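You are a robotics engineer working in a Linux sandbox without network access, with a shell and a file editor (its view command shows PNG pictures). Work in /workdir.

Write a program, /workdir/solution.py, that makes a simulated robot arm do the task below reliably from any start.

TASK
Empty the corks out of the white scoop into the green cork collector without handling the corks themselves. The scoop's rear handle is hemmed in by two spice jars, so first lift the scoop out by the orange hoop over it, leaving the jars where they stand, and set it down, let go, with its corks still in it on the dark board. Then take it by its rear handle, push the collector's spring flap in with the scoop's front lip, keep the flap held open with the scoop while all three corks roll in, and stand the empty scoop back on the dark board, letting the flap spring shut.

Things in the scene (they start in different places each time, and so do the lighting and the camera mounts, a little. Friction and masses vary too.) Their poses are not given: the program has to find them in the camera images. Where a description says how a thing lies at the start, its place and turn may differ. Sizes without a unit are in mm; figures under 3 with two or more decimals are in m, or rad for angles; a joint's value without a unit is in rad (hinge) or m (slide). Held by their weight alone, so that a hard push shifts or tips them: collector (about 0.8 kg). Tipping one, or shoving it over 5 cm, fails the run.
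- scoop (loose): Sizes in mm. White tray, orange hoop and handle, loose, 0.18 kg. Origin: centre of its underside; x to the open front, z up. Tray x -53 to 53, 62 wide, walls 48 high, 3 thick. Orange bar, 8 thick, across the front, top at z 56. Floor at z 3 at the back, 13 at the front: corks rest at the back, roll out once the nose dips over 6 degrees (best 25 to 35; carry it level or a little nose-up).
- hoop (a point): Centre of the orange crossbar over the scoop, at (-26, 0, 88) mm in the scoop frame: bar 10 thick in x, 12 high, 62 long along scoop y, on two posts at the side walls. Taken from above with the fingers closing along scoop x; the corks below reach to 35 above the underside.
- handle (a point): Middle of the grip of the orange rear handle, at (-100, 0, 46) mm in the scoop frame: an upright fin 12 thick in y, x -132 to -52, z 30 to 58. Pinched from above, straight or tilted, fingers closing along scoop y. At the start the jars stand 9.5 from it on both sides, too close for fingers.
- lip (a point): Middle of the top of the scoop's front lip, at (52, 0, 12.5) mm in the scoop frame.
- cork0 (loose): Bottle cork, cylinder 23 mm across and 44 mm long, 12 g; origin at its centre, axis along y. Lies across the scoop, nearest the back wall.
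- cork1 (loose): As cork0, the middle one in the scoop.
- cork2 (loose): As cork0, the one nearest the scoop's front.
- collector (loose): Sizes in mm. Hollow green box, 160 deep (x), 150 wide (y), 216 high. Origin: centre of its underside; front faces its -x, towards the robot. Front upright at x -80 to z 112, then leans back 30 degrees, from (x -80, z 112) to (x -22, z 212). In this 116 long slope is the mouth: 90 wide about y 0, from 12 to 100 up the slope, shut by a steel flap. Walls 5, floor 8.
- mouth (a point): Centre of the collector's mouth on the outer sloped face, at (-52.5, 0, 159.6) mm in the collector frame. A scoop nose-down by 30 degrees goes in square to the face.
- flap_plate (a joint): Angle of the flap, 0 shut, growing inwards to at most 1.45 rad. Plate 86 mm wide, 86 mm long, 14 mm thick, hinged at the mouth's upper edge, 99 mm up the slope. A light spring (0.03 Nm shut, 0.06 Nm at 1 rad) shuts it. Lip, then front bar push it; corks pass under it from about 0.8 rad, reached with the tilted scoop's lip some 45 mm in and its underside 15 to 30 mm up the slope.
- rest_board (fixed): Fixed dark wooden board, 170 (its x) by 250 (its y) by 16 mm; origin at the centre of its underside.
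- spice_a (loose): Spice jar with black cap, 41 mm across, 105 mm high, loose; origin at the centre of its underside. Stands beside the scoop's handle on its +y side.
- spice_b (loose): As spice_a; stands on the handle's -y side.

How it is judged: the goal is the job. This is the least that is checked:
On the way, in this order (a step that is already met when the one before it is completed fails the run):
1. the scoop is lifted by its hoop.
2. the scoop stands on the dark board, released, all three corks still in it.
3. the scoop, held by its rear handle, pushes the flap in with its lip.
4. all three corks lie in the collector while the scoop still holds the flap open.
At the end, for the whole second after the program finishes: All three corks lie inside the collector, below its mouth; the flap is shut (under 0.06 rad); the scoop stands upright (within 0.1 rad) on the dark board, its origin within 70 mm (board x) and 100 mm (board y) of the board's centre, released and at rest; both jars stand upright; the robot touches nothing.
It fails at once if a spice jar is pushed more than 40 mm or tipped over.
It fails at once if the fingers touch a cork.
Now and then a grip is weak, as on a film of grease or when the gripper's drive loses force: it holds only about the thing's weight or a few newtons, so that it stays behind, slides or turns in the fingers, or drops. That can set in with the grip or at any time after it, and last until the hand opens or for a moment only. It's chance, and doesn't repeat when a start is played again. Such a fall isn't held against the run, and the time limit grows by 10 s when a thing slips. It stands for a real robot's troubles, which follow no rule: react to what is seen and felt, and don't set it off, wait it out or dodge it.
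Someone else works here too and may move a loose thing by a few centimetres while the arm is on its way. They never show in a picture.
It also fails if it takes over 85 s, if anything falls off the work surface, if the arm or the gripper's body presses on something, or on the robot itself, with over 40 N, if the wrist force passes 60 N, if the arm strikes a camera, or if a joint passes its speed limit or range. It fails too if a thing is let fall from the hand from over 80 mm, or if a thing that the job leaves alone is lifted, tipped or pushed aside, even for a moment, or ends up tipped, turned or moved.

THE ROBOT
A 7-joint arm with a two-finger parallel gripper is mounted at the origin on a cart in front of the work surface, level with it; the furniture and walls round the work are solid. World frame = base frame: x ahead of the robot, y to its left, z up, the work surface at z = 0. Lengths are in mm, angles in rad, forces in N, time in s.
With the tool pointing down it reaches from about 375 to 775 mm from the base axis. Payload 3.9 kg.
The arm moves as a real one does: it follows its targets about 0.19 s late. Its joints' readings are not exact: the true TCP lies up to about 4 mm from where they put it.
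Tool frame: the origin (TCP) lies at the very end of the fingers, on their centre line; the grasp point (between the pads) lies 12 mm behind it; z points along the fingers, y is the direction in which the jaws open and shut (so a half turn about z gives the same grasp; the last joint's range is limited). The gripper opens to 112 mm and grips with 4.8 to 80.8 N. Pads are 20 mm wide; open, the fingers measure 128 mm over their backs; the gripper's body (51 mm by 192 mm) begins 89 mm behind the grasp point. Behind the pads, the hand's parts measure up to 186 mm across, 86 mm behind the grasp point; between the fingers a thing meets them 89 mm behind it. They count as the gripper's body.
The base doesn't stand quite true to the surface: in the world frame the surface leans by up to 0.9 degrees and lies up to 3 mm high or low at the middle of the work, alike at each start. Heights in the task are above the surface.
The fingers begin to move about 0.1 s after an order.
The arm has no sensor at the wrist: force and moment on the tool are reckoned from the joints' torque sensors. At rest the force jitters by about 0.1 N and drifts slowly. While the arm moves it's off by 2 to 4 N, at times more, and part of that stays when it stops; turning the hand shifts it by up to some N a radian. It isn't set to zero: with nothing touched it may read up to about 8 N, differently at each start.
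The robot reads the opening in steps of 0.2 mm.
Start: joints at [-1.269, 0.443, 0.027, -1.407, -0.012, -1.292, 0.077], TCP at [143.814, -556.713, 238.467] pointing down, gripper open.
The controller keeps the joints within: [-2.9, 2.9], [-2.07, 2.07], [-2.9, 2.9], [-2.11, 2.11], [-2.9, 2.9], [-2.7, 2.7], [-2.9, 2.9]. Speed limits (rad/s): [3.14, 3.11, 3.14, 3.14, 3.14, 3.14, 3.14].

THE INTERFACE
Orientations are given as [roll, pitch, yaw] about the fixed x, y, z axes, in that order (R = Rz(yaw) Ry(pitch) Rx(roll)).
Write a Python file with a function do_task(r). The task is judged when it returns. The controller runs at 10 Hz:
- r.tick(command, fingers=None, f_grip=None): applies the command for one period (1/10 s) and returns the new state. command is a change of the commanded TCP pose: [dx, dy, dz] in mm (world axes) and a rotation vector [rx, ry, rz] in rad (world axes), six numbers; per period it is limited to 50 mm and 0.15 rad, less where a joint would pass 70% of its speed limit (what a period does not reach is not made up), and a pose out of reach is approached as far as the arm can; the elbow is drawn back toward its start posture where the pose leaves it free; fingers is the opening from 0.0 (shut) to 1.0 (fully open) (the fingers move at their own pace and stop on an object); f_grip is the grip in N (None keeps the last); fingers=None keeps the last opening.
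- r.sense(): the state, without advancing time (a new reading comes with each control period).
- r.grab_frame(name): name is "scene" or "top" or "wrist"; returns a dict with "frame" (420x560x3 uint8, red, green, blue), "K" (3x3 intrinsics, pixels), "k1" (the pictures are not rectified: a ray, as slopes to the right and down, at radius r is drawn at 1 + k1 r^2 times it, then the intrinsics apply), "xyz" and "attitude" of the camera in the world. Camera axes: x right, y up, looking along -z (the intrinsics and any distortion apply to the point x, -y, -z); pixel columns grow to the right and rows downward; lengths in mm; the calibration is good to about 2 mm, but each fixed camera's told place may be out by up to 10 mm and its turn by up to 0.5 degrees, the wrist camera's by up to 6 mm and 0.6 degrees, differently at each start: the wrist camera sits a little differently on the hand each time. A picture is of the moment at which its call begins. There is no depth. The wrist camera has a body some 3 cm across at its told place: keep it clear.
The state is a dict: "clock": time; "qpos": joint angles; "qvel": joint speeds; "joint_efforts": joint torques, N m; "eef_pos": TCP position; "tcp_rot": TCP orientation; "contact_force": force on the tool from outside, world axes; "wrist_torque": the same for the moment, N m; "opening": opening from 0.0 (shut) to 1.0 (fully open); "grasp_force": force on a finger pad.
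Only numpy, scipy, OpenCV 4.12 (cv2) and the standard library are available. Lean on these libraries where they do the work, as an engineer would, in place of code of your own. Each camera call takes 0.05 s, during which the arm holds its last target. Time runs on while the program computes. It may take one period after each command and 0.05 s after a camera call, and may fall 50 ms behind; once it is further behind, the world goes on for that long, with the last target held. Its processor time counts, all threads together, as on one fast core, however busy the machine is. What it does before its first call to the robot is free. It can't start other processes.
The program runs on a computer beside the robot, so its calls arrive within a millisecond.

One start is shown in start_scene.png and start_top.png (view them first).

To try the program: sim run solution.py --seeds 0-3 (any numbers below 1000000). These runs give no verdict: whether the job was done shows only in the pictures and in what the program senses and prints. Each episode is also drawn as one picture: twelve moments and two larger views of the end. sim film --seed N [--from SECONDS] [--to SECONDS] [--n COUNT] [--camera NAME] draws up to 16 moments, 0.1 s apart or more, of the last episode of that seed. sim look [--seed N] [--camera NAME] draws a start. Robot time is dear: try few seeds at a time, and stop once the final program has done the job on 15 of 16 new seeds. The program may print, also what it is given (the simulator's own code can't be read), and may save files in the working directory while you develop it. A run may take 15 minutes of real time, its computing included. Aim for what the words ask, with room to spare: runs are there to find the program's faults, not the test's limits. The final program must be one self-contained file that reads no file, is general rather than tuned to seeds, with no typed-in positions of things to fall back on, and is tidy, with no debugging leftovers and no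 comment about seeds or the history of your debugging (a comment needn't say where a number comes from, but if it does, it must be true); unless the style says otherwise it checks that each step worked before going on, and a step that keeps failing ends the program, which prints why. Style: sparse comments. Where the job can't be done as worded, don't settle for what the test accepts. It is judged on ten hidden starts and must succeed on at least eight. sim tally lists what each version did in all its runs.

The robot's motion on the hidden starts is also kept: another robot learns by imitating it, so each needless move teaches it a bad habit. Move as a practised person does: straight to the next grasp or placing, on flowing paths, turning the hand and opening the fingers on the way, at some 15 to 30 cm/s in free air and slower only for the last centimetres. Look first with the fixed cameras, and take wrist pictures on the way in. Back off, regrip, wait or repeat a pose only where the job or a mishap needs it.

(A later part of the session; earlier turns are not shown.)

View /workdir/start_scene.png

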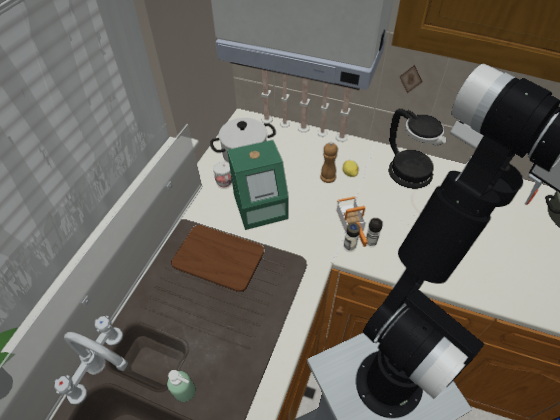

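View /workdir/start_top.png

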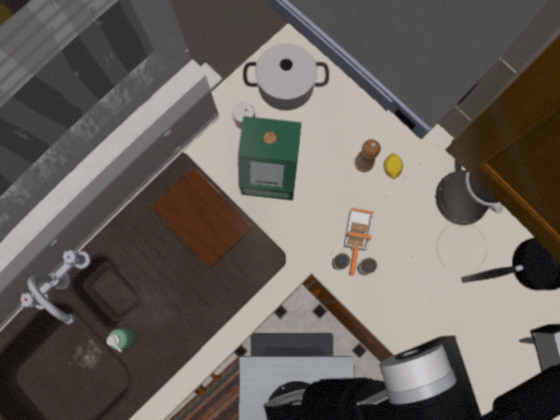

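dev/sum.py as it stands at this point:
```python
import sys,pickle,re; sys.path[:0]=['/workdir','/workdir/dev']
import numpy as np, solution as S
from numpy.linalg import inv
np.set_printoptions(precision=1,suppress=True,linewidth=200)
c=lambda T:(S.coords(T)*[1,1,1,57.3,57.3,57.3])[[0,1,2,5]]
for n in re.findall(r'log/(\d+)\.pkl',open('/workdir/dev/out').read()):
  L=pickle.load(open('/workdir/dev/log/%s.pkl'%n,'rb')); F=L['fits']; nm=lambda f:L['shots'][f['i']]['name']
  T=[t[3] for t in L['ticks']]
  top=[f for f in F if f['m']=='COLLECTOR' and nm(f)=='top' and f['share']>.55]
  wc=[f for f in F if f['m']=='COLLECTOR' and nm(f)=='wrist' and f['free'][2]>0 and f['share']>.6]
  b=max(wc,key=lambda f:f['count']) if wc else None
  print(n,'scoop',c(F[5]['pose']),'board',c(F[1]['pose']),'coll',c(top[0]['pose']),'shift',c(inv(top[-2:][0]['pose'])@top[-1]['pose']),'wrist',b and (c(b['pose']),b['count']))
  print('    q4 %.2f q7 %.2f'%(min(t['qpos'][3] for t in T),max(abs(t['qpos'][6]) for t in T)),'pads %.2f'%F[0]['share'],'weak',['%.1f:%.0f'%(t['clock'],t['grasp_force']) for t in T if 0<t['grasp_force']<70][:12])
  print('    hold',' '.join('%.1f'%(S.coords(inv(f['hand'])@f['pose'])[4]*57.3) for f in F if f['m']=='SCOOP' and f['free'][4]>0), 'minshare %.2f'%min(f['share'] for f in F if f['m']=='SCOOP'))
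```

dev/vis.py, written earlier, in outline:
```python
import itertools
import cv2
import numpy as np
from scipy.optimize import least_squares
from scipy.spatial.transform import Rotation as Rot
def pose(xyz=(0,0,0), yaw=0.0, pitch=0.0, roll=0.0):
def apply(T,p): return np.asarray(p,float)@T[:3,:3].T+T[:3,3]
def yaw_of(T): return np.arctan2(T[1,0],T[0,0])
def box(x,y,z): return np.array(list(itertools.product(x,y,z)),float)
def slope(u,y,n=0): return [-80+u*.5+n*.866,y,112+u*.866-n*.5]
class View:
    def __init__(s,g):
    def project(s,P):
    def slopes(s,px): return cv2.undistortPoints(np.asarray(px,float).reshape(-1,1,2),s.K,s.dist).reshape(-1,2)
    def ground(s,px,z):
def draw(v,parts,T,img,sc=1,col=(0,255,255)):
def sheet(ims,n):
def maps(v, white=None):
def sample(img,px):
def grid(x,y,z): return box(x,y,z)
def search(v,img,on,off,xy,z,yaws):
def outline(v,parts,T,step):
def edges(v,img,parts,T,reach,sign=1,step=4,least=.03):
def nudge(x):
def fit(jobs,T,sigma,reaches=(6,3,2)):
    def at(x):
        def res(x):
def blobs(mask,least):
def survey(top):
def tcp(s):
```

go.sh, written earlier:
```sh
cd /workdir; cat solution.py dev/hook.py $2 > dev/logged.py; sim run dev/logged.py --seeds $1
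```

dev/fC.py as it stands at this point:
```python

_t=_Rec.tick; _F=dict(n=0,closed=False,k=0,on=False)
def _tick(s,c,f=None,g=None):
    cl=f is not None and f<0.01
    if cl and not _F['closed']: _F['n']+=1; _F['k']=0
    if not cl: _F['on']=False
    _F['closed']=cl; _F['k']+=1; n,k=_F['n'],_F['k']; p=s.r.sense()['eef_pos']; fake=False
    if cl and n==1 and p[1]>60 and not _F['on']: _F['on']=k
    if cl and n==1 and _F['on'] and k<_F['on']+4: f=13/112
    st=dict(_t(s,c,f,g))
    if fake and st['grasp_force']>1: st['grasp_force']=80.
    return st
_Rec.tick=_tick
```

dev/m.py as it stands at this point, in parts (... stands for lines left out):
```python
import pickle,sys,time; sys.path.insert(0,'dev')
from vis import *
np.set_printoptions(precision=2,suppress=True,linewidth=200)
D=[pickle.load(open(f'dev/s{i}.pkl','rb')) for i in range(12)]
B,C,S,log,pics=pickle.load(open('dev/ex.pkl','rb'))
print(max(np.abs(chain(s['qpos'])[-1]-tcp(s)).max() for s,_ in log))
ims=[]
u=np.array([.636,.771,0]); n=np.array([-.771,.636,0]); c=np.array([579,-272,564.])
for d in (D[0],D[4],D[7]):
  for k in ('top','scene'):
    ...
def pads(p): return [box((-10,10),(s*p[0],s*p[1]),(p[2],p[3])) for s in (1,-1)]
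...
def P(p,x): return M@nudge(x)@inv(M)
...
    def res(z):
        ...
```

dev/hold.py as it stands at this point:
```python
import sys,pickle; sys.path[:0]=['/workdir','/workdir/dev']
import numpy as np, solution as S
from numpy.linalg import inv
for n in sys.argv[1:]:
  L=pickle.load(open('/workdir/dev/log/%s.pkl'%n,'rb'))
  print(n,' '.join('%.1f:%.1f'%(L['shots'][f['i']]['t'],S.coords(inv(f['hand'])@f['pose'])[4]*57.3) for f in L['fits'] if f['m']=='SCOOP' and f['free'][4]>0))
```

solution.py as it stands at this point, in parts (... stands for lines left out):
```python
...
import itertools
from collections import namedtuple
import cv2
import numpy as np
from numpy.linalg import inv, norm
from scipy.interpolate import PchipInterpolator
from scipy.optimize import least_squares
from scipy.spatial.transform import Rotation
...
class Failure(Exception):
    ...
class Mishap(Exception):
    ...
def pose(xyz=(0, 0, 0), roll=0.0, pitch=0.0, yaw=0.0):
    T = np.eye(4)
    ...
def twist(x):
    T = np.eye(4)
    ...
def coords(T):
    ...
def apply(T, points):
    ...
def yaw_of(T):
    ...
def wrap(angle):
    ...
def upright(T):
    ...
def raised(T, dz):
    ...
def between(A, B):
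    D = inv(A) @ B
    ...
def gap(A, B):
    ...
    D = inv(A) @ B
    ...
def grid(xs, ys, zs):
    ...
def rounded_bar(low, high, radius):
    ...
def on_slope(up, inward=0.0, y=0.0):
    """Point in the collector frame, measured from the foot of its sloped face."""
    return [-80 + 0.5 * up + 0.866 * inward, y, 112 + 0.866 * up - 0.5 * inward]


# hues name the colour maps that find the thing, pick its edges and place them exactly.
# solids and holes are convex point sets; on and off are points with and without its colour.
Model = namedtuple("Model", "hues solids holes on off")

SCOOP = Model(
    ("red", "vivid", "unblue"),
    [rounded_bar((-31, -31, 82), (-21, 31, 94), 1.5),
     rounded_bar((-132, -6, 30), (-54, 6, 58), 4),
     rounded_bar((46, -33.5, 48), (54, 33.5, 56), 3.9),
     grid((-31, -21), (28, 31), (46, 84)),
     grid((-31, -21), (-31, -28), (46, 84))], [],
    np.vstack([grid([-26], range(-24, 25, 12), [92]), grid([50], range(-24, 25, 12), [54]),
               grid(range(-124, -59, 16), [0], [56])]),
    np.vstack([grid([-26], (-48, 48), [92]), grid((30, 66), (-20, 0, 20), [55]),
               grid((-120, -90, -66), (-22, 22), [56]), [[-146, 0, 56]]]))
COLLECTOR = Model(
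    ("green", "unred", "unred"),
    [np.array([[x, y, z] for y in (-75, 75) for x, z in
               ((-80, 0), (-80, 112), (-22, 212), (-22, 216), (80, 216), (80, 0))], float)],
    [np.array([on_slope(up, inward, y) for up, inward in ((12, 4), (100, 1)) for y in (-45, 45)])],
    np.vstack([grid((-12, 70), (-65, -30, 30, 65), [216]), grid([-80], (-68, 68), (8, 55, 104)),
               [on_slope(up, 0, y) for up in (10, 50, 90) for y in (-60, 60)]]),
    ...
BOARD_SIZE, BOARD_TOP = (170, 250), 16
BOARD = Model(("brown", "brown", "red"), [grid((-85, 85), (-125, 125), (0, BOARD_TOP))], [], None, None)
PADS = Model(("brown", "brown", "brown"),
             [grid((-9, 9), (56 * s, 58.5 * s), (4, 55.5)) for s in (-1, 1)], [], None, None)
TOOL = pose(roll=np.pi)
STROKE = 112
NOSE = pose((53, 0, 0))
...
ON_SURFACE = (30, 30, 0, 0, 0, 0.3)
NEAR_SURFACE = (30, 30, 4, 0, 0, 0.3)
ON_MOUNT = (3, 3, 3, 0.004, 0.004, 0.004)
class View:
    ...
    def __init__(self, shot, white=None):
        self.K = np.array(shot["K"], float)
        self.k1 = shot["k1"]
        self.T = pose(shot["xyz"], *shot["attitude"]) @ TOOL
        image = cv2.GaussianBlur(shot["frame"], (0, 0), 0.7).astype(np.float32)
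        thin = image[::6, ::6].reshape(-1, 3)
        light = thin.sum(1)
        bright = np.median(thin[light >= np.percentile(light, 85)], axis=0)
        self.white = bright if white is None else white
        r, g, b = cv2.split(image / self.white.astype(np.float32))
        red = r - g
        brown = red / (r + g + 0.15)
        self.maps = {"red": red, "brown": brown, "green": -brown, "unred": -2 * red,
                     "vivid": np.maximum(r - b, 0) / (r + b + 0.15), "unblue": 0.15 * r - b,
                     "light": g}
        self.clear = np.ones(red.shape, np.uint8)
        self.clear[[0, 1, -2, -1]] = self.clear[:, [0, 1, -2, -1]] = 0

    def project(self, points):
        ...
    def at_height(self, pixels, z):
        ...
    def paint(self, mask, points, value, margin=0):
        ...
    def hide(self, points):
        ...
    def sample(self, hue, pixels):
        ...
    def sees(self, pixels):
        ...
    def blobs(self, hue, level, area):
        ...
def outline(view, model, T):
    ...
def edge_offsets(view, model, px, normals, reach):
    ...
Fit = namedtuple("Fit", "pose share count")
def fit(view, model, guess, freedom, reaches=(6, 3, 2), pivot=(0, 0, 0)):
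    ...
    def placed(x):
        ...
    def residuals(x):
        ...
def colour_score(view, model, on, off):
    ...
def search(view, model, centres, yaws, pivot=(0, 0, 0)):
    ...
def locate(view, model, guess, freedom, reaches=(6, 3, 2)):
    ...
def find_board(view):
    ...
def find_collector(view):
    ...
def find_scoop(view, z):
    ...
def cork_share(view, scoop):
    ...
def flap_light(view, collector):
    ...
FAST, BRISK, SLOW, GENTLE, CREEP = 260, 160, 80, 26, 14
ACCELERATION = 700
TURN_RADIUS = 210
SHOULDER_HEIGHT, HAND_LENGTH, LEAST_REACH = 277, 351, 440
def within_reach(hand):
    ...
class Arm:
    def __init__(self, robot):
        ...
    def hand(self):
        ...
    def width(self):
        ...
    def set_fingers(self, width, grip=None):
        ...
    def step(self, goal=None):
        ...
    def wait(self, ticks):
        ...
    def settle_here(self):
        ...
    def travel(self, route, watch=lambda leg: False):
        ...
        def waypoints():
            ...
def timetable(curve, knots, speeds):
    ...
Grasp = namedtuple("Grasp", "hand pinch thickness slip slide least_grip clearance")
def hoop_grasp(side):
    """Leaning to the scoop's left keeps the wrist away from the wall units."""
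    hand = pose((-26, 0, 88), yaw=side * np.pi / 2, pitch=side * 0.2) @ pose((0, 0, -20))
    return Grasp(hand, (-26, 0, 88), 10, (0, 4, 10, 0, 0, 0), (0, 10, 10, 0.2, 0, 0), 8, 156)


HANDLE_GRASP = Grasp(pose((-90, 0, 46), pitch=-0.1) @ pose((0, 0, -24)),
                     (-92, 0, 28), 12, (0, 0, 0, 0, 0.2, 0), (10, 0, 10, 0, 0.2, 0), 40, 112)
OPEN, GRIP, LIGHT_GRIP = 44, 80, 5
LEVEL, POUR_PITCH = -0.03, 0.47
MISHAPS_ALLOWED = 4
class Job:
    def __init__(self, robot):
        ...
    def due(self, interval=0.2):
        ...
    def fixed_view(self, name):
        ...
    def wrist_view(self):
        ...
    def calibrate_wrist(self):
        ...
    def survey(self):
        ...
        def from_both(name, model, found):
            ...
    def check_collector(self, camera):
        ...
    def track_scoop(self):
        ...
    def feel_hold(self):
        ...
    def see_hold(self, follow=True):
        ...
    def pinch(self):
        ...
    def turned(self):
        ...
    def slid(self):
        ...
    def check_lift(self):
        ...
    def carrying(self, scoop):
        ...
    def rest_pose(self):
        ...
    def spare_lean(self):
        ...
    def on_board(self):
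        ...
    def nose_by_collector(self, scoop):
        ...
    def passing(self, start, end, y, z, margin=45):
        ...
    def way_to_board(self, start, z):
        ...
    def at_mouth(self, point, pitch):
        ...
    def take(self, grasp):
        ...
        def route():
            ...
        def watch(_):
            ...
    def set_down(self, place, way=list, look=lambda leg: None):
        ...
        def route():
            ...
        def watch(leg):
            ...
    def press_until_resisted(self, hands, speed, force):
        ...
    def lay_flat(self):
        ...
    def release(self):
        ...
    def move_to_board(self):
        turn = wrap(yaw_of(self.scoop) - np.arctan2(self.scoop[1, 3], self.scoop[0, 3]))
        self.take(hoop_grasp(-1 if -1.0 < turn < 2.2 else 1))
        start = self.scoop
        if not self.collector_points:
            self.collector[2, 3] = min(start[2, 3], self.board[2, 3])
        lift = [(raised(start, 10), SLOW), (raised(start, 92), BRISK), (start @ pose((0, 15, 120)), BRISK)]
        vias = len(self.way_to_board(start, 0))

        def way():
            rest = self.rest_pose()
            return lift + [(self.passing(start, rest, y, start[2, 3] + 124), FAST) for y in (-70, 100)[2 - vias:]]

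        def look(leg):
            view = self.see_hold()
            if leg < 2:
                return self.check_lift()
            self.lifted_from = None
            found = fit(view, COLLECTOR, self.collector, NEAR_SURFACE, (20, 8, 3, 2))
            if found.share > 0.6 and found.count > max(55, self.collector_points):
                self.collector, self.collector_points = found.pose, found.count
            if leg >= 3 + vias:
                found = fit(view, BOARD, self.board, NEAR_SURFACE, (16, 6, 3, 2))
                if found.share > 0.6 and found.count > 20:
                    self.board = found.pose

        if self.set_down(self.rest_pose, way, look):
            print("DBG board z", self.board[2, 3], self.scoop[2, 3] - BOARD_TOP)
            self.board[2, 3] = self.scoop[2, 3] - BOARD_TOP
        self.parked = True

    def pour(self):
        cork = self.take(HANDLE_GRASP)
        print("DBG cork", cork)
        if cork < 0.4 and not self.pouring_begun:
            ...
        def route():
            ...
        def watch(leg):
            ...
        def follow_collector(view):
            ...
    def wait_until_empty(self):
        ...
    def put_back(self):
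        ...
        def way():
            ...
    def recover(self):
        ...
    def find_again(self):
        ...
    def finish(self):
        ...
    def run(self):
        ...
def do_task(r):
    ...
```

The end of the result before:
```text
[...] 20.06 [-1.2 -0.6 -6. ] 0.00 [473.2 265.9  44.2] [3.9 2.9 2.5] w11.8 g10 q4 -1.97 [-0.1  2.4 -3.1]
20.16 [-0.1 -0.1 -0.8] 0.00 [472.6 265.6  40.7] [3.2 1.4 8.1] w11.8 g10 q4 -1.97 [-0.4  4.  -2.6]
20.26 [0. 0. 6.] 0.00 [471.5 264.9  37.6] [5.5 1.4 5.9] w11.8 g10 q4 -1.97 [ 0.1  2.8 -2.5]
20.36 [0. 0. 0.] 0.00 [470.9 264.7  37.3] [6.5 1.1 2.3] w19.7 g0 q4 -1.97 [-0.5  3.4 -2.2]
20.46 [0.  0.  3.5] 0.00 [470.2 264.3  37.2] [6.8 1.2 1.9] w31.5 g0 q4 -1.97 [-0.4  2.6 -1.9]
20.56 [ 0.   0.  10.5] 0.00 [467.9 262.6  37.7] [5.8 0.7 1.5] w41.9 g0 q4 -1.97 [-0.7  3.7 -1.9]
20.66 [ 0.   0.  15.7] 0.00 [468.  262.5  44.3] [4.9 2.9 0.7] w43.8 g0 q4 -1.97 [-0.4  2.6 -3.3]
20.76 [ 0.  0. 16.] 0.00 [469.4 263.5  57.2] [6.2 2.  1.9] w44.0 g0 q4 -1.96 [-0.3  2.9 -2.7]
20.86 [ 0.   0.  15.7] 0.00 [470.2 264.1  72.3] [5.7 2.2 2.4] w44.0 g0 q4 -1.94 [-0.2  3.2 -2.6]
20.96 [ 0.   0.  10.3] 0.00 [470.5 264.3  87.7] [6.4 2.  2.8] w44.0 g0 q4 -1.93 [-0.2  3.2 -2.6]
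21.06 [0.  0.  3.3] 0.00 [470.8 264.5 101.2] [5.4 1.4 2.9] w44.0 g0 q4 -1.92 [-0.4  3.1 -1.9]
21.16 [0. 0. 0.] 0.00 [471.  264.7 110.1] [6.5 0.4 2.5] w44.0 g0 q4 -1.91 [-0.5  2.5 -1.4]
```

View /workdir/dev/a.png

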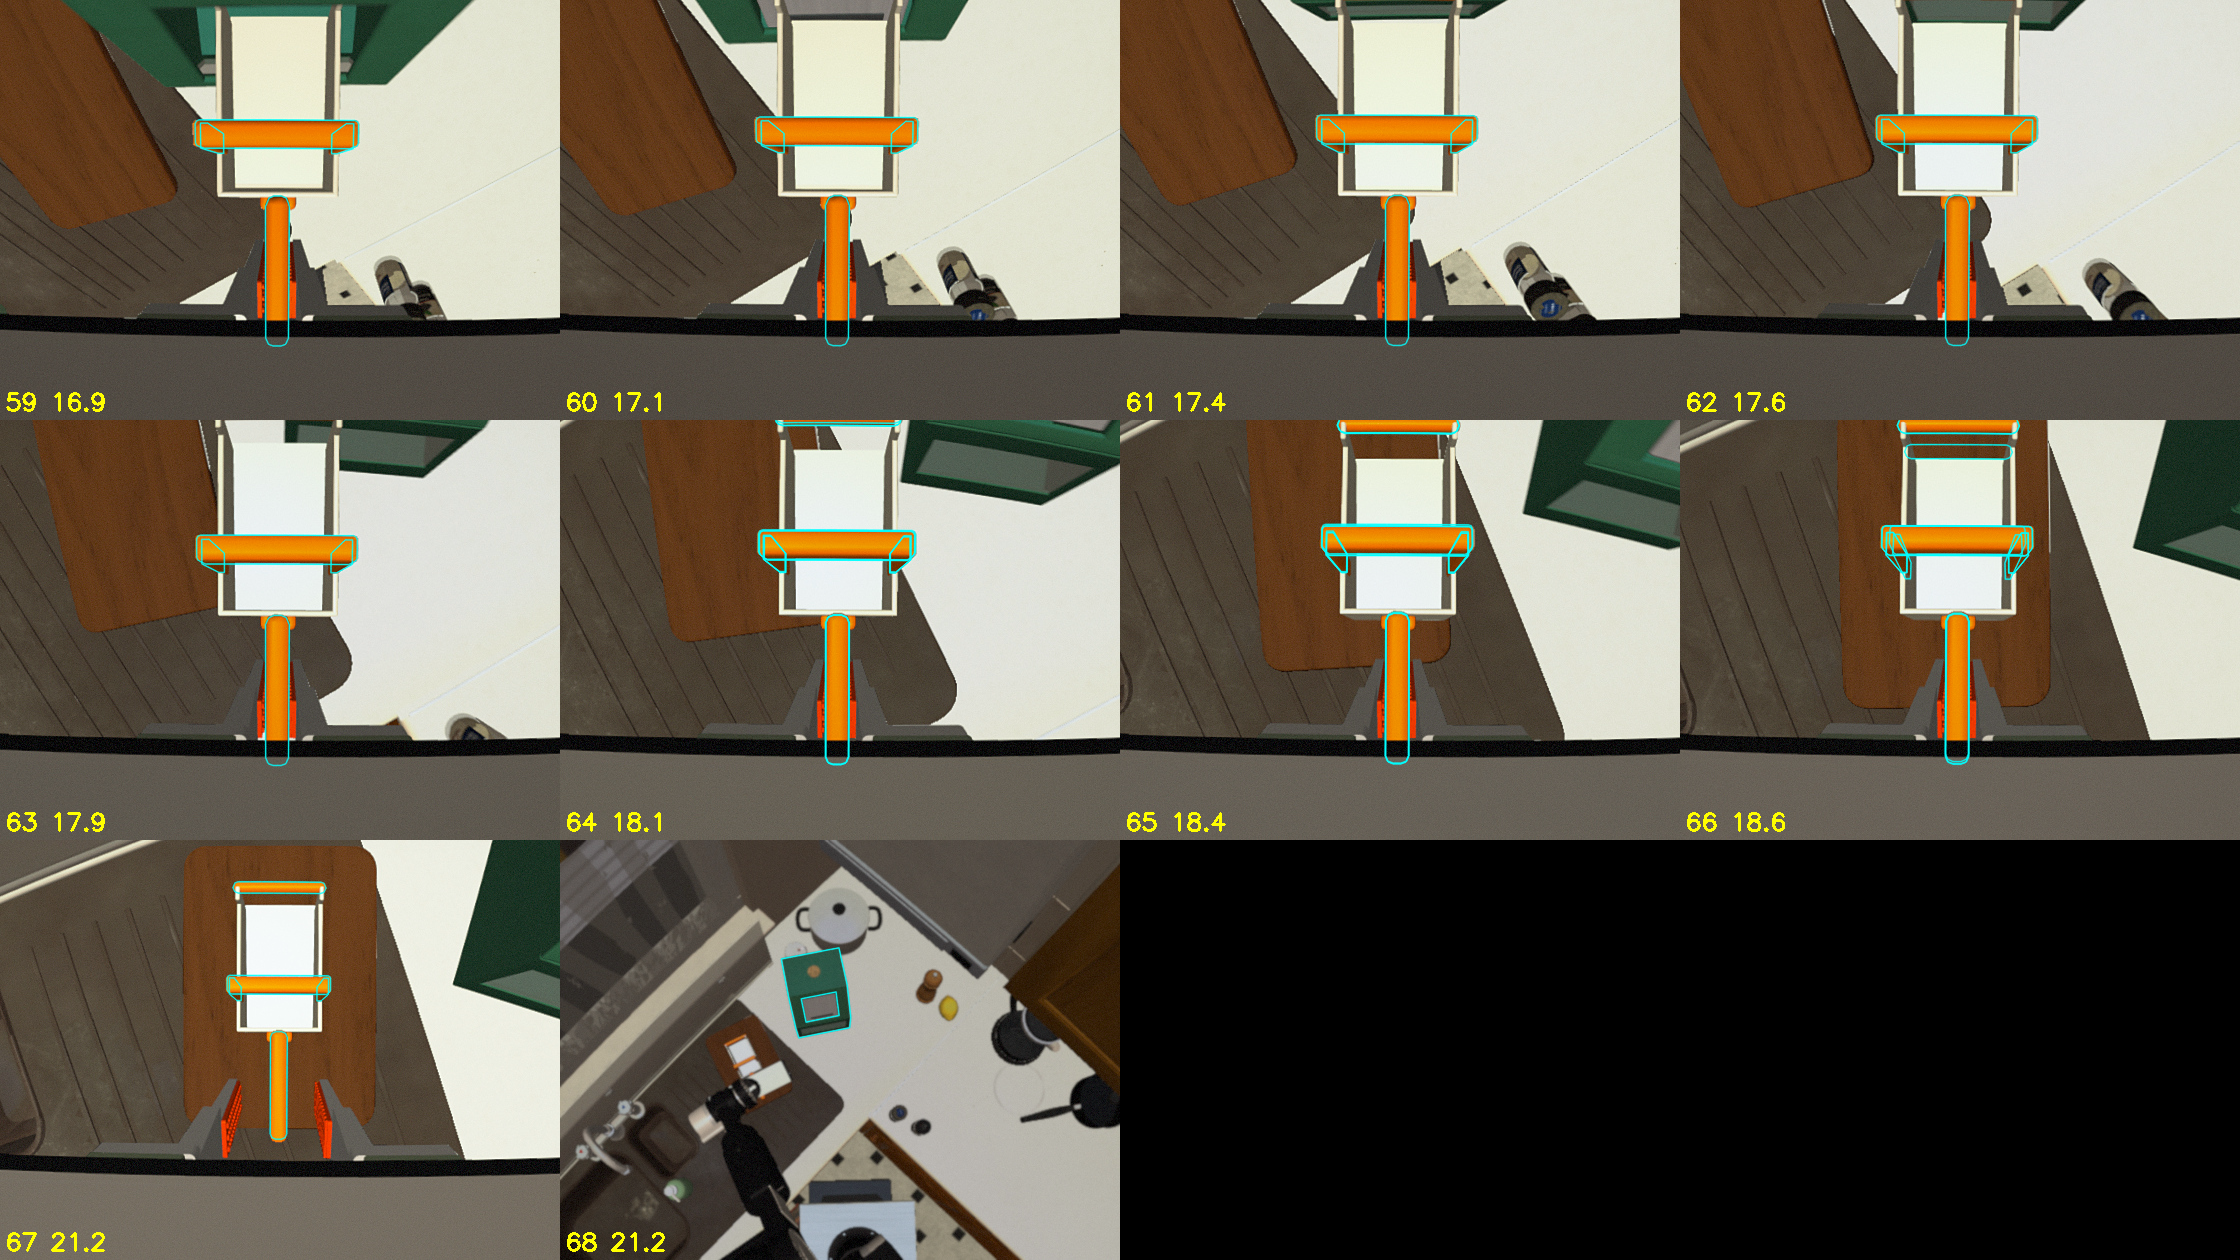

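```bash
cd /workdir; python3 - <<'E'
s=open('solution.py').read()
def rep(a,b):
    global s
    assert s.count(a)==1,a
    s=s.replace(a,b)
rep('''        if self.set_down(self.rest_pose, way, look):
            print("DBG board z", self.board[2, 3], self.scoop[2, 3] - BOARD_TOP)
            self.board[2, 3] = self.scoop[2, 3] - BOARD_TOP
''','''        if self.set_down(self.rest_pose, way, look) and self.slid() < 2.5:
            print("DBG board z", self.board[2, 3], self.scoop[2, 3] - BOARD_TOP)
            self.board[2, 3] = self.scoop[2, 3] - BOARD_TOP
        self.scoop[2, 3] = self.rest_pose()[2, 3]
''')
rep('@ pose((0, 0, -20))','@ pose((0, 0, -23))')
rep('(0, 10, 10, 0.2, 0, 0), 8, 156','(0, 10, 10, 0.2, 0, 0), 15, 156')
open('solution.py','w').write(s)
f=open('dev/fC.py').read()
f=f.replace("if cl and n==1 and p[1]>60 and not _F['on']: _F['on']=k","if cl and p[1]>60 and not _F.get('done'): _F['on']=k; _F['done']=1").replace("cl and n==1 and _F","cl and _F")
open('dev/fC.py','w').write(f)
E
sh dev/go.sh 9-10 dev/fC.py | tee dev/out; python3 dev/sum.py
```

```text
seed 9: ran (10.82 s, 0.72 s of it while the program computed)
  peaks (forces smoothed over 0.04 s; joint_speed as a share of its limit): {'wrist_N': 3.58, 'joint_speed': 0.39}
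  printed:
    7.8 mishap: the scoop has left the fingers
    9.5 stopped: the scoop is not to be found standing
    /workdir/dev/log/8004341962.pkl
seed 10: ran (10.55 s, 0.65 s of it while the program computed)
  peaks (forces smoothed over 0.04 s; joint_speed as a share of its limit): {'wrist_N': 4.64, 'joint_speed': 0.35}
  printed:
    7.7 mishap: the scoop has left the fingers
    9.2 stopped: the scoop is not to be found standing
    /workdir/dev/log/8000346119.pkl
seed 9 drawn, picture: /workdir/pics/film_35_9.png
seed 10 drawn, picture: /workdir/pics/film_35_10.png
2 run
8004341962 scoop [ 482.  -234.9    0.   -53. ] board [529.9 276.5   0.  134.4] coll [711.6  65.2   0.   10.1] shift [-0. -0.  0. -0.] wrist (array([704.8,  70.6,  -3.7,  11.2]), 79)
    q4 -1.87 q7 2.33 pads 1.00 weak []
    hold  minshare 0.00
8000346119 scoop [ 497.8 -183.6    0.   -34.6] board [494.9 282.6   0.  132.1] coll [721.3  40.7   0.  -11.9] shift [ 0.  0.  0. -0.] wrist (array([726.5,  45.9,  -4. , -11. ]), 77)
    q4 -1.86 q7 2.17 pads 1.00 weak []
    hold  minshare 0.14
```

```bash
cd /workdir; python3 dev/show.py 8004341962 fp 7 11 | cut -c1-90; cp dev/a.png dev/b.png;  python3 dev/show.py 8000346119 fp 7 11| cut -c1-90
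```

View /workdir/dev/b.png

View /workdir/dev/a.png

```text
21 7.08 wrist SCOOP 0.69 48 [505.2 130.4  85.7  -0.2  -1.8  16. ] [-26.3  25.8 -97.5  11.7
21 7.08 wrist COLLE 0.81 79 [704.8  70.6  -3.7   0.    0.   11.2] 
21 7.08 wrist BOARD 0.00 0 [525.3 276.7   0.    0.    0.  134.4] 
22 7.33 wrist SCOOP 0.07 5 [514.1 173.3 103.4  -0.   -1.7  23.9] [-20.   25.8 -80.1  11.7 
22 7.33 wrist SCOOP 0.10 8 [524.8 148.7 110.4 -29.1  -1.7  23.9] [  7.6  25.9 -78.7 -17.4 
22 7.33 wrist SCOOP 0.11 9 [524.2 150.  110.7 -27.5  -1.7  23.9] [  6.3  25.9 -78.1 -15.8 
22 7.33 wrist COLLE 0.48 36 [709.6  63.9  -7.9   0.    0.    6. ] 
22 7.33 wrist BOARD 0.00 0 [525.3 276.7   0.    0.    0.  134.4] 
23 7.53 wrist SCOOP 0.07 6 [519.2 181.5 114.9  -0.3  -1.5  26.4] [-16.8  25.8 -81.9  11.7 
23 7.53 wrist SCOOP 0.06 5 [519.  181.9 115.5   0.5  -1.5  26.4] [-17.2  25.8 -81.2  12.4 
23 7.53 wrist SCOOP 0.07 6 [520.  179.8 114.3  -1.5  -1.5  26.4] [-15.1  25.8 -82.8  10.5 
23 7.53 wrist COLLE 0.37 28 [714.3  59.1 -17.5   0.    0.    3.5] 
23 7.53 wrist BOARD 0.00 0 [525.3 276.7   0.    0.    0.  134.4] 
24 8.26 wrist SCOOP 0.36 38 [528.2  29.3  -3.7   0.    0.   -2.5] [ 124.1 -107.8 -229.7   
24 8.26 wrist SCOOP 0.28 31 [530.1  41.4  16.    0.    0.   -3.9] [ 119.9  -98.7 -208.8   
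25 8.48 top SCOOP 0.25 8 [525.4   7.4  -3.7   0.    0.  -20.5] 
25 8.48 top SCOOP 0.25 8 [522.4   8.2  16.    0.    0.  -19.7] 
26 9.21 wrist SCOOP 0.40 42 [528.1  28.3  -3.7   0.    0.   -2.8] [ 122.1 -107.  -246.9   
26 9.21 wrist SCOOP 0.32 34 [530.2  39.6  16.    0.    0.   -4.7] [ 118.5  -98.3 -226.1   
27 9.40 top SCOOP 0.28 9 [525.2   7.8  -3.7   0.    0.  -20.7] 
27 9.40 top SCOOP 0.28 9 [522.4   9.2  16.    0.    0.  -18.3] 
21 7.03 wrist SCOOP 0.14 10 [503.4 189.6  74.3  -1.6  -1.6  26. ] [ -26.3   26.1 -104.3   
21 7.03 wrist SCOOP 0.19 12 [498.7 199.6  71.2  -0.1  -1.6  26. ] [ -37.7   26.1 -105.1   
21 7.03 wrist SCOOP 0.24 15 [496.8 203.3  71.1   4.9  -1.6  26. ] [ -41.9   26.1 -104.4   
21 7.03 wrist COLLE 0.87 54 [726.7  44.3  -2.9   0.    0.  -11.1] 
21 7.03 wrist BOARD 0.50 7 [490.9 279.7   1.3   0.    0.  134. ] 
22 7.25 wrist SCOOP 0.22 16 [506.  200.5  87.   -1.3  -1.5  28. ] [-24.9  26.1 -99.5  10. 
22 7.25 wrist SCOOP 0.24 19 [515.5 182.3  90.4 -22.3  -1.5  28. ] [  -4.1   26.2 -100.2  -
22 7.25 wrist SCOOP 0.19 14 [505.5 201.1  93.8  -1.1  -1.5  28. ] [-24.3  26.1 -92.7  10.2
22 7.25 wrist COLLE 0.90 52 [726.8  44.5  -2.9   0.    0.  -10.8] 
22 7.25 wrist BOARD 0.00 0 [499.1 282.    0.    0.    0.  132.1] 
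23 7.45 wrist SCOOP 0.18 14 [507.5 203.9 100.5  -0.8  -1.2  29.2] [-18.5  26.1 -94.2  10. 
23 7.45 wrist SCOOP 0.19 15 [504.3 209.7  99.3   5.   -1.2  29.2] [-25.2  26.1 -94.1  15.8
23 7.45 wrist SCOOP 0.22 18 [507.1 204.4 106.2   1.   -1.2  29.2] [-18.1  26.1 -88.5  11.8
23 7.45 wrist COLLE 0.94 49 [726.9  44.6  -3.    0.    0.  -10.6] 
23 7.45 wrist BOARD 0.80 12 [490.3 282.2   2.2   0.    0.  132.5] 
24 8.17 wrist SCOOP 0.28 28 [555.4  81.4  -4.    0.    0.   29.6] [ 129.6  -55.5 -229.4   
24 8.17 wrist SCOOP 0.26 27 [555.3  90.1  16.    0.    0.   29.5] [ 126.5  -50.1 -208.5   
25 8.28 top SCOOP 0.34 11 [546.7  73.5  -4.    0.    0.   27.7] 
25 8.28 top SCOOP 0.34 11 [543.6  72.9  16.    0.    0.   27.4] 
26 8.98 wrist SCOOP 0.31 29 [554.5  81.9  -4.    0.    0.   30.1] [ 125.8  -54.1 -246.1   
26 8.98 wrist SCOOP 0.27 26 [555.4  89.   16.    0.    0.   29.2] [ 124.3  -48.9 -225.5   
27 9.14 top SCOOP 0.34 11 [548.   73.8  -4.    0.    0.   27.6] 
27 9.14 top SCOOP 0.34 11 [545.4  72.1  16.    0.    0.   26.6]
```

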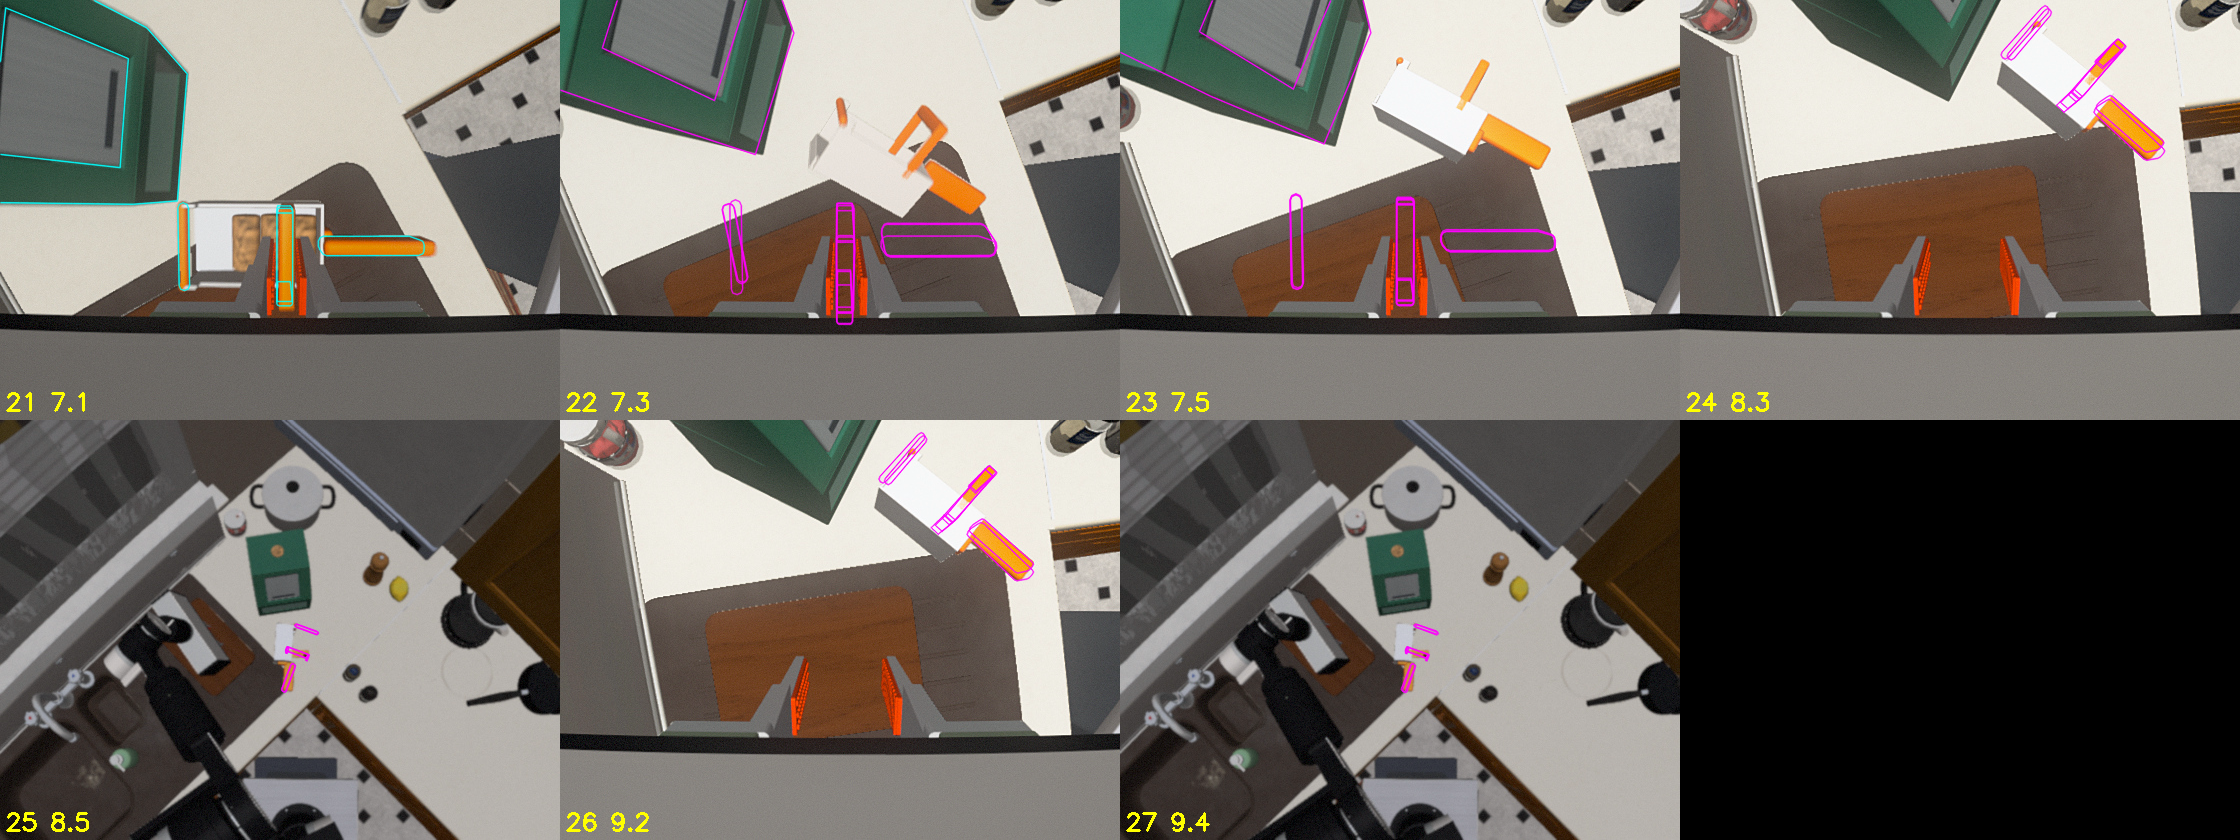

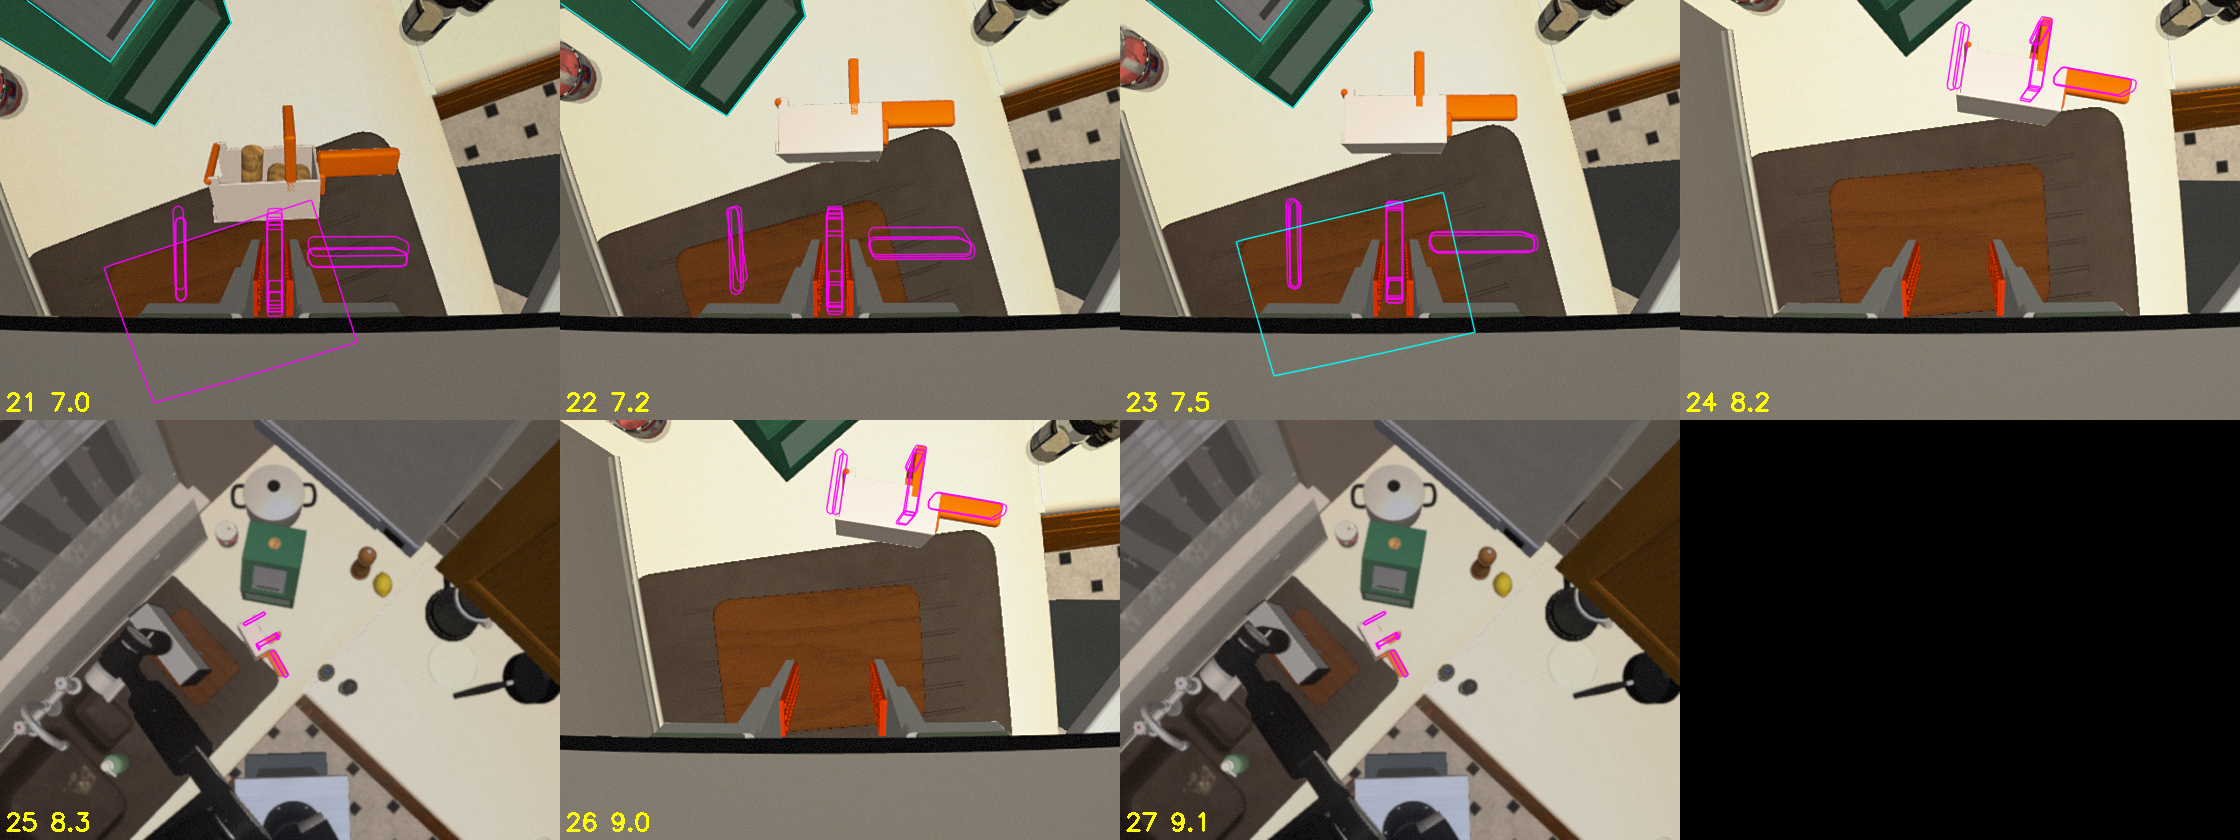

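```bash
cd /workdir; cat > dev/z.py <<'E'
import sys,pickle,time; sys.path[:0]=['/workdir','/workdir/dev']
import numpy as np, cv2, solution as S
from vis import sheet
ims=[]
for i in range(12):
    d=pickle.load(open(f'dev/s{i}.pkl','rb')); v=S.View(d['top']); f=S.find_collector(v); s=S.find_scoop(v,0); b=S.find_board(v); print(i,round(f.share,2),round(s.share,2),round(b.share,2),end=' | ')
    P,N=S.outline(v,S.COLLECTOR,f.pose); px=v.project(S.apply(f.pose,P)); o,ok=S.edge_offsets(v,S.COLLECTOR,px,N,3)
    im=cv2.resize(d['top']['frame'],None,fx=5,fy=5,interpolation=cv2.INTER_CUBIC)
    for q,n,a,k in zip(px,N,o,ok):
        cv2.circle(im,tuple(np.int32((q+.5)*5)),2,(0,255,255),-1); cv2.circle(im,tuple(np.int32((q+a*n+.5)*5)),2,(255,255,0) if k else (255,0,0),-1)
    c=np.int32(px.mean(0)*5); ims.append(im[c[1]-280:c[1]+280,c[0]-250:c[0]+250])
cv2.imwrite('dev/a.png',sheet(ims[:8],4))
E
python3 dev/z.py
```

View /workdir/dev/a.png

```text
0 0.86 1.0 0.88 | 1 0.98 1.0 0.89 | 2 0.91 1.0 0.88 | 3 0.67 1.0 0.86 | 4 0.96 1.0 0.89 | 5 0.94 1.0 0.88 | 6 0.85 0.97 0.88 | 7 0.92 0.97 0.88 | 8 0.94 1.0 0.89 | 9 0.99 0.97 0.89 | 10 0.91 1.0 0.88 | 11 0.76 1.0 0.88 |
```

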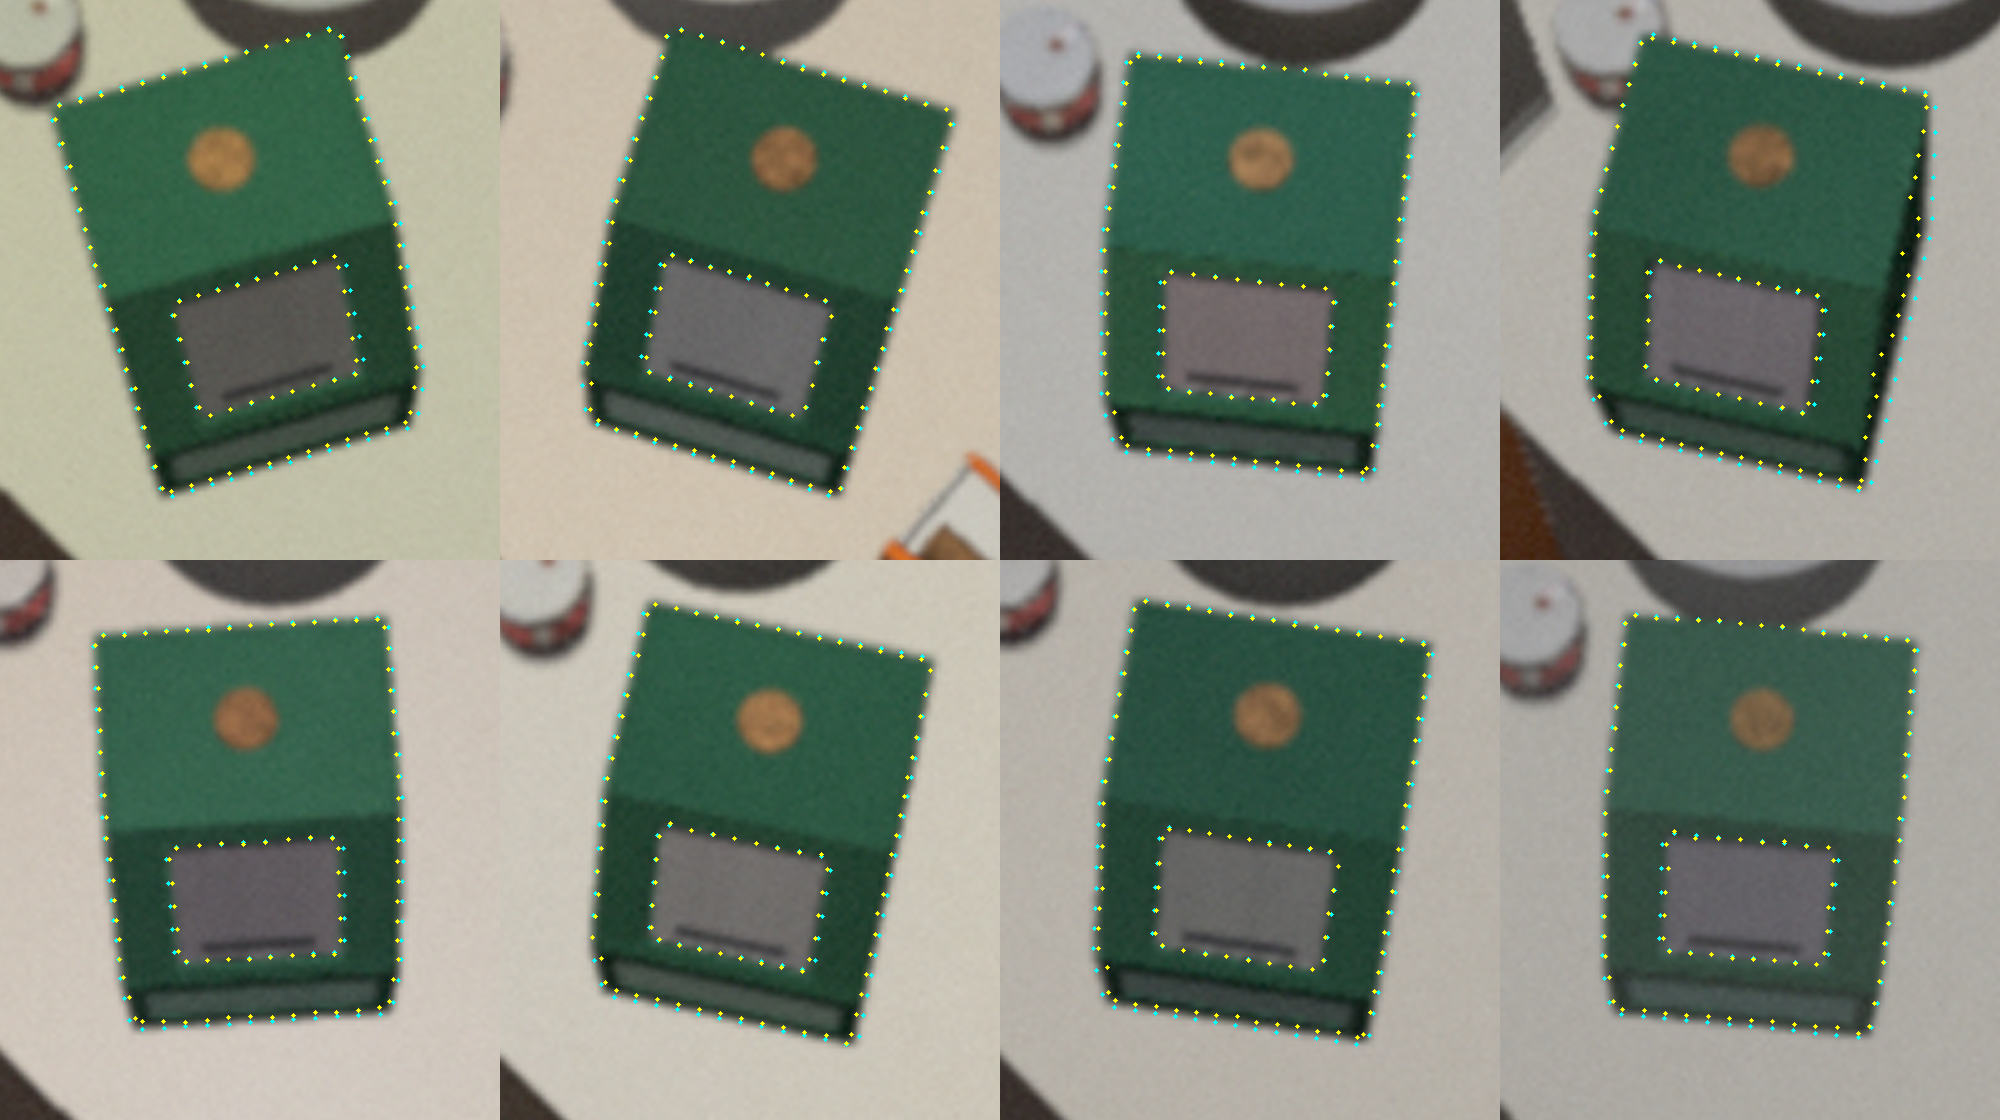

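```bash
cd /workdir; sed -i 's/("green", "unred", "unred")/("green", "green", "unred")/; s/"unred": -2 \* red/"unred": -r/' solution.py; python3 dev/z.py; echo; cat > dev/z2.py <<'E'
import sys,pickle,time; sys.path[:0]=['/workdir','/workdir/dev']
import numpy as np, cv2, solution as S
np.set_printoptions(precision=1,suppress=True,linewidth=200)
c=lambda T:(S.coords(T)*[1,1,1,57.3,57.3,57.3])[[0,1,2,5]]
for n in sys.argv[1:]:
  L=pickle.load(open('/workdir/dev/log/%s.pkl'%n,'rb'))
  for g in L['shots']: g['frame']=cv2.imdecode(g['frame'],1)
  w=S.View(L['shots'][0]).white; w=w*230/w.max()
  for f in L['fits']:
    g=L['shots'][f['i']]
    if f['m']!='COLLECTOR' or f['count']<10: continue
    v=S.View(g,w if g['name']=='wrist' else None); v.T=f['T']; v.clear=np.unpackbits(f['clear']).reshape(420,560)
    o=S.fit(v,S.COLLECTOR if f['free'][1] else S.COLLECTOR._replace(holes=[]),f['guess'],f['free'],(20,8,3,2) if g['name']=='wrist' else (6,3,2))
    print('%.1f'%g['t'],g['name'],c(f['pose']),'%.2f'%f['share'],f['count'],'->',c(o.pose),'%.2f'%o.share,o.count)
E
python3 dev/z2.py 7871051218 8000346119
```

```text
0 0.99 1.0 0.88 | 1 1.0 1.0 0.89 | 2 1.0 1.0 0.88 | 3 0.97 1.0 0.86 | 4 1.0 1.0 0.89 | 5 1.0 1.0 0.88 | 6 1.0 0.97 0.88 | 7 1.0 0.97 0.88 | 8 1.0 1.0 0.89 | 9 1.0 0.97 0.89 | 10 0.98 1.0 0.88 | 11 1.0 1.0 0.88 | 
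0.1 top [710.6  87.5   0.   10.1] 0.99 89 -> [710.1  87.6   0.    9.8] 1.00 90
0.1 scene [721.8  84.1   0.    9.5] 1.00 84 -> [722.2  83.8   0.    9.7] 0.94 79
3.6 scene [721.9  84.1   0.    9.6] 1.00 84 -> [722.   83.9   0.    9.6] 0.95 80
5.8 scene [721.9  84.    0.    9.5] 1.00 84 -> [722.   83.9   0.    9.6] 0.95 80
8.3 wrist [713.7 103.1  -4.5   9.1] 1.00 24 -> [711.9 103.8  -4.5  10.6] 1.00 27
8.6 wrist [712.2 104.   -4.2  10.8] 1.00 47 -> [708.6 103.9   2.   10.8] 1.00 48
8.8 wrist [713.8 102.4  -6.7  11.3] 0.97 87 -> [713.  102.3  -5.   10.7] 0.86 78
9.1 wrist [711.8 101.   -1.3  10.2] 0.84 69 -> [711.7 100.9  -1.2  11.1] 0.98 80
9.3 wrist [713.5  98.9  -6.2  10.9] 0.98 46 -> [711.4 100.1   0.2  10.9] 1.00 45
9.6 wrist [712.7  98.1  -3.9  10.9] 1.00 27 -> [712.1  98.9  -3.1  10.9] 1.00 27
9.8 wrist [717.8  96.7  -8.5  10.8] 0.90 18 -> [712.6  97.8  -4.3  10.9] 1.00 20
13.5 top [710.6  87.4   0.   10.1] 0.98 88 -> [710.1  87.7   0.    9.9] 1.00 90
14.9 top [710.6  87.4   0.   10.2] 0.97 87 -> [710.1  87.7   0.   10. ] 1.00 90
15.2 wrist [716.4  93.7  -6.7  10.9] 1.00 22 -> [715.6  94.4  -6.7  10.9] 1.00 22
15.4 top [710.5  87.4   0.   10.1] 0.97 87 -> [710.1  87.6   0.    9.9] 1.00 90
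15.7 wrist [715.2  97.5  -6.7  11.1] 1.00 21 -> [714.7  96.8  -6.7  11. ] 1.00 21
16.2 wrist [711.5  99.4  -6.7  10. ] 1.00 25 -> [710.7  99.   -6.7   9.6] 1.00 26
16.4 wrist [711.   99.6  -6.7   9.8] 0.86 25 -> [710.2  99.2  -6.7   9.4] 0.90 26
16.7 wrist [710.6  99.5  -6.7   9.8] 0.77 24 -> [710.   99.4  -6.7   9.8] 0.74 23
16.9 wrist [709.4  99.3  -6.7   9.8] 0.67 20 -> [709.   99.3  -6.7   9.8] 0.47 14
17.2 wrist [706.6  98.8  -6.7   9.8] 0.76 16 -> [706.1  98.8  -6.7   9.8] 0.67 14
17.4 wrist [706.   98.7  -6.7   9.8] 0.85 22 -> [706.3  98.8  -6.7   9.8] 0.76 19
17.7 wrist [705.4  98.6  -6.7   9.8] 0.67 22 -> [705.9  98.7  -6.7   9.8] 0.76 25
22.8 top [710.6  87.5   0.   10.1] 0.99 89 -> [710.   87.6   0.    9.8] 1.00 90
0.1 top [721.3  40.7   0.  -11.9] 0.91 82 -> [720.8  41.3   0.  -12. ] 0.93 84
0.1 scene [727.2  40.4   0.  -13.5] 0.90 77 -> [727.   41.7   0.  -12.4] 0.99 85
3.8 scene [727.2  40.2   0.  -13.7] 0.91 78 -> [727.   41.7   0.  -12.3] 0.91 78
6.1 wrist [725.6  47.6  -3.3 -11. ] 1.00 19 -> [725.5  47.   -3.5 -11.1] 1.00 19
6.3 wrist [726.1  46.7  -4.  -10.9] 0.98 43 -> [722.4  46.3   2.1 -11.1] 1.00 43
6.6 wrist [726.5  45.9  -4.  -11. ] 0.90 77 -> [724.5  45.7  -0.7 -11.2] 0.83 70
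6.8 wrist [727.2  44.9  -4.5 -11.1] 0.90 73 -> [725.3  45.3  -1.  -11.1] 0.81 65
7.0 wrist [726.7  44.3  -2.9 -11.1] 0.87 54 -> [724.5  45.2   0.9 -11. ] 0.82 51
7.2 wrist [726.8  44.5  -2.9 -10.8] 0.90 52 -> [724.6  45.3   1.  -10.9] 0.86 50
7.5 wrist [726.9  44.6  -3.  -10.6] 0.94 49 -> [724.3  45.3   1.6 -10.9] 0.86 44
```

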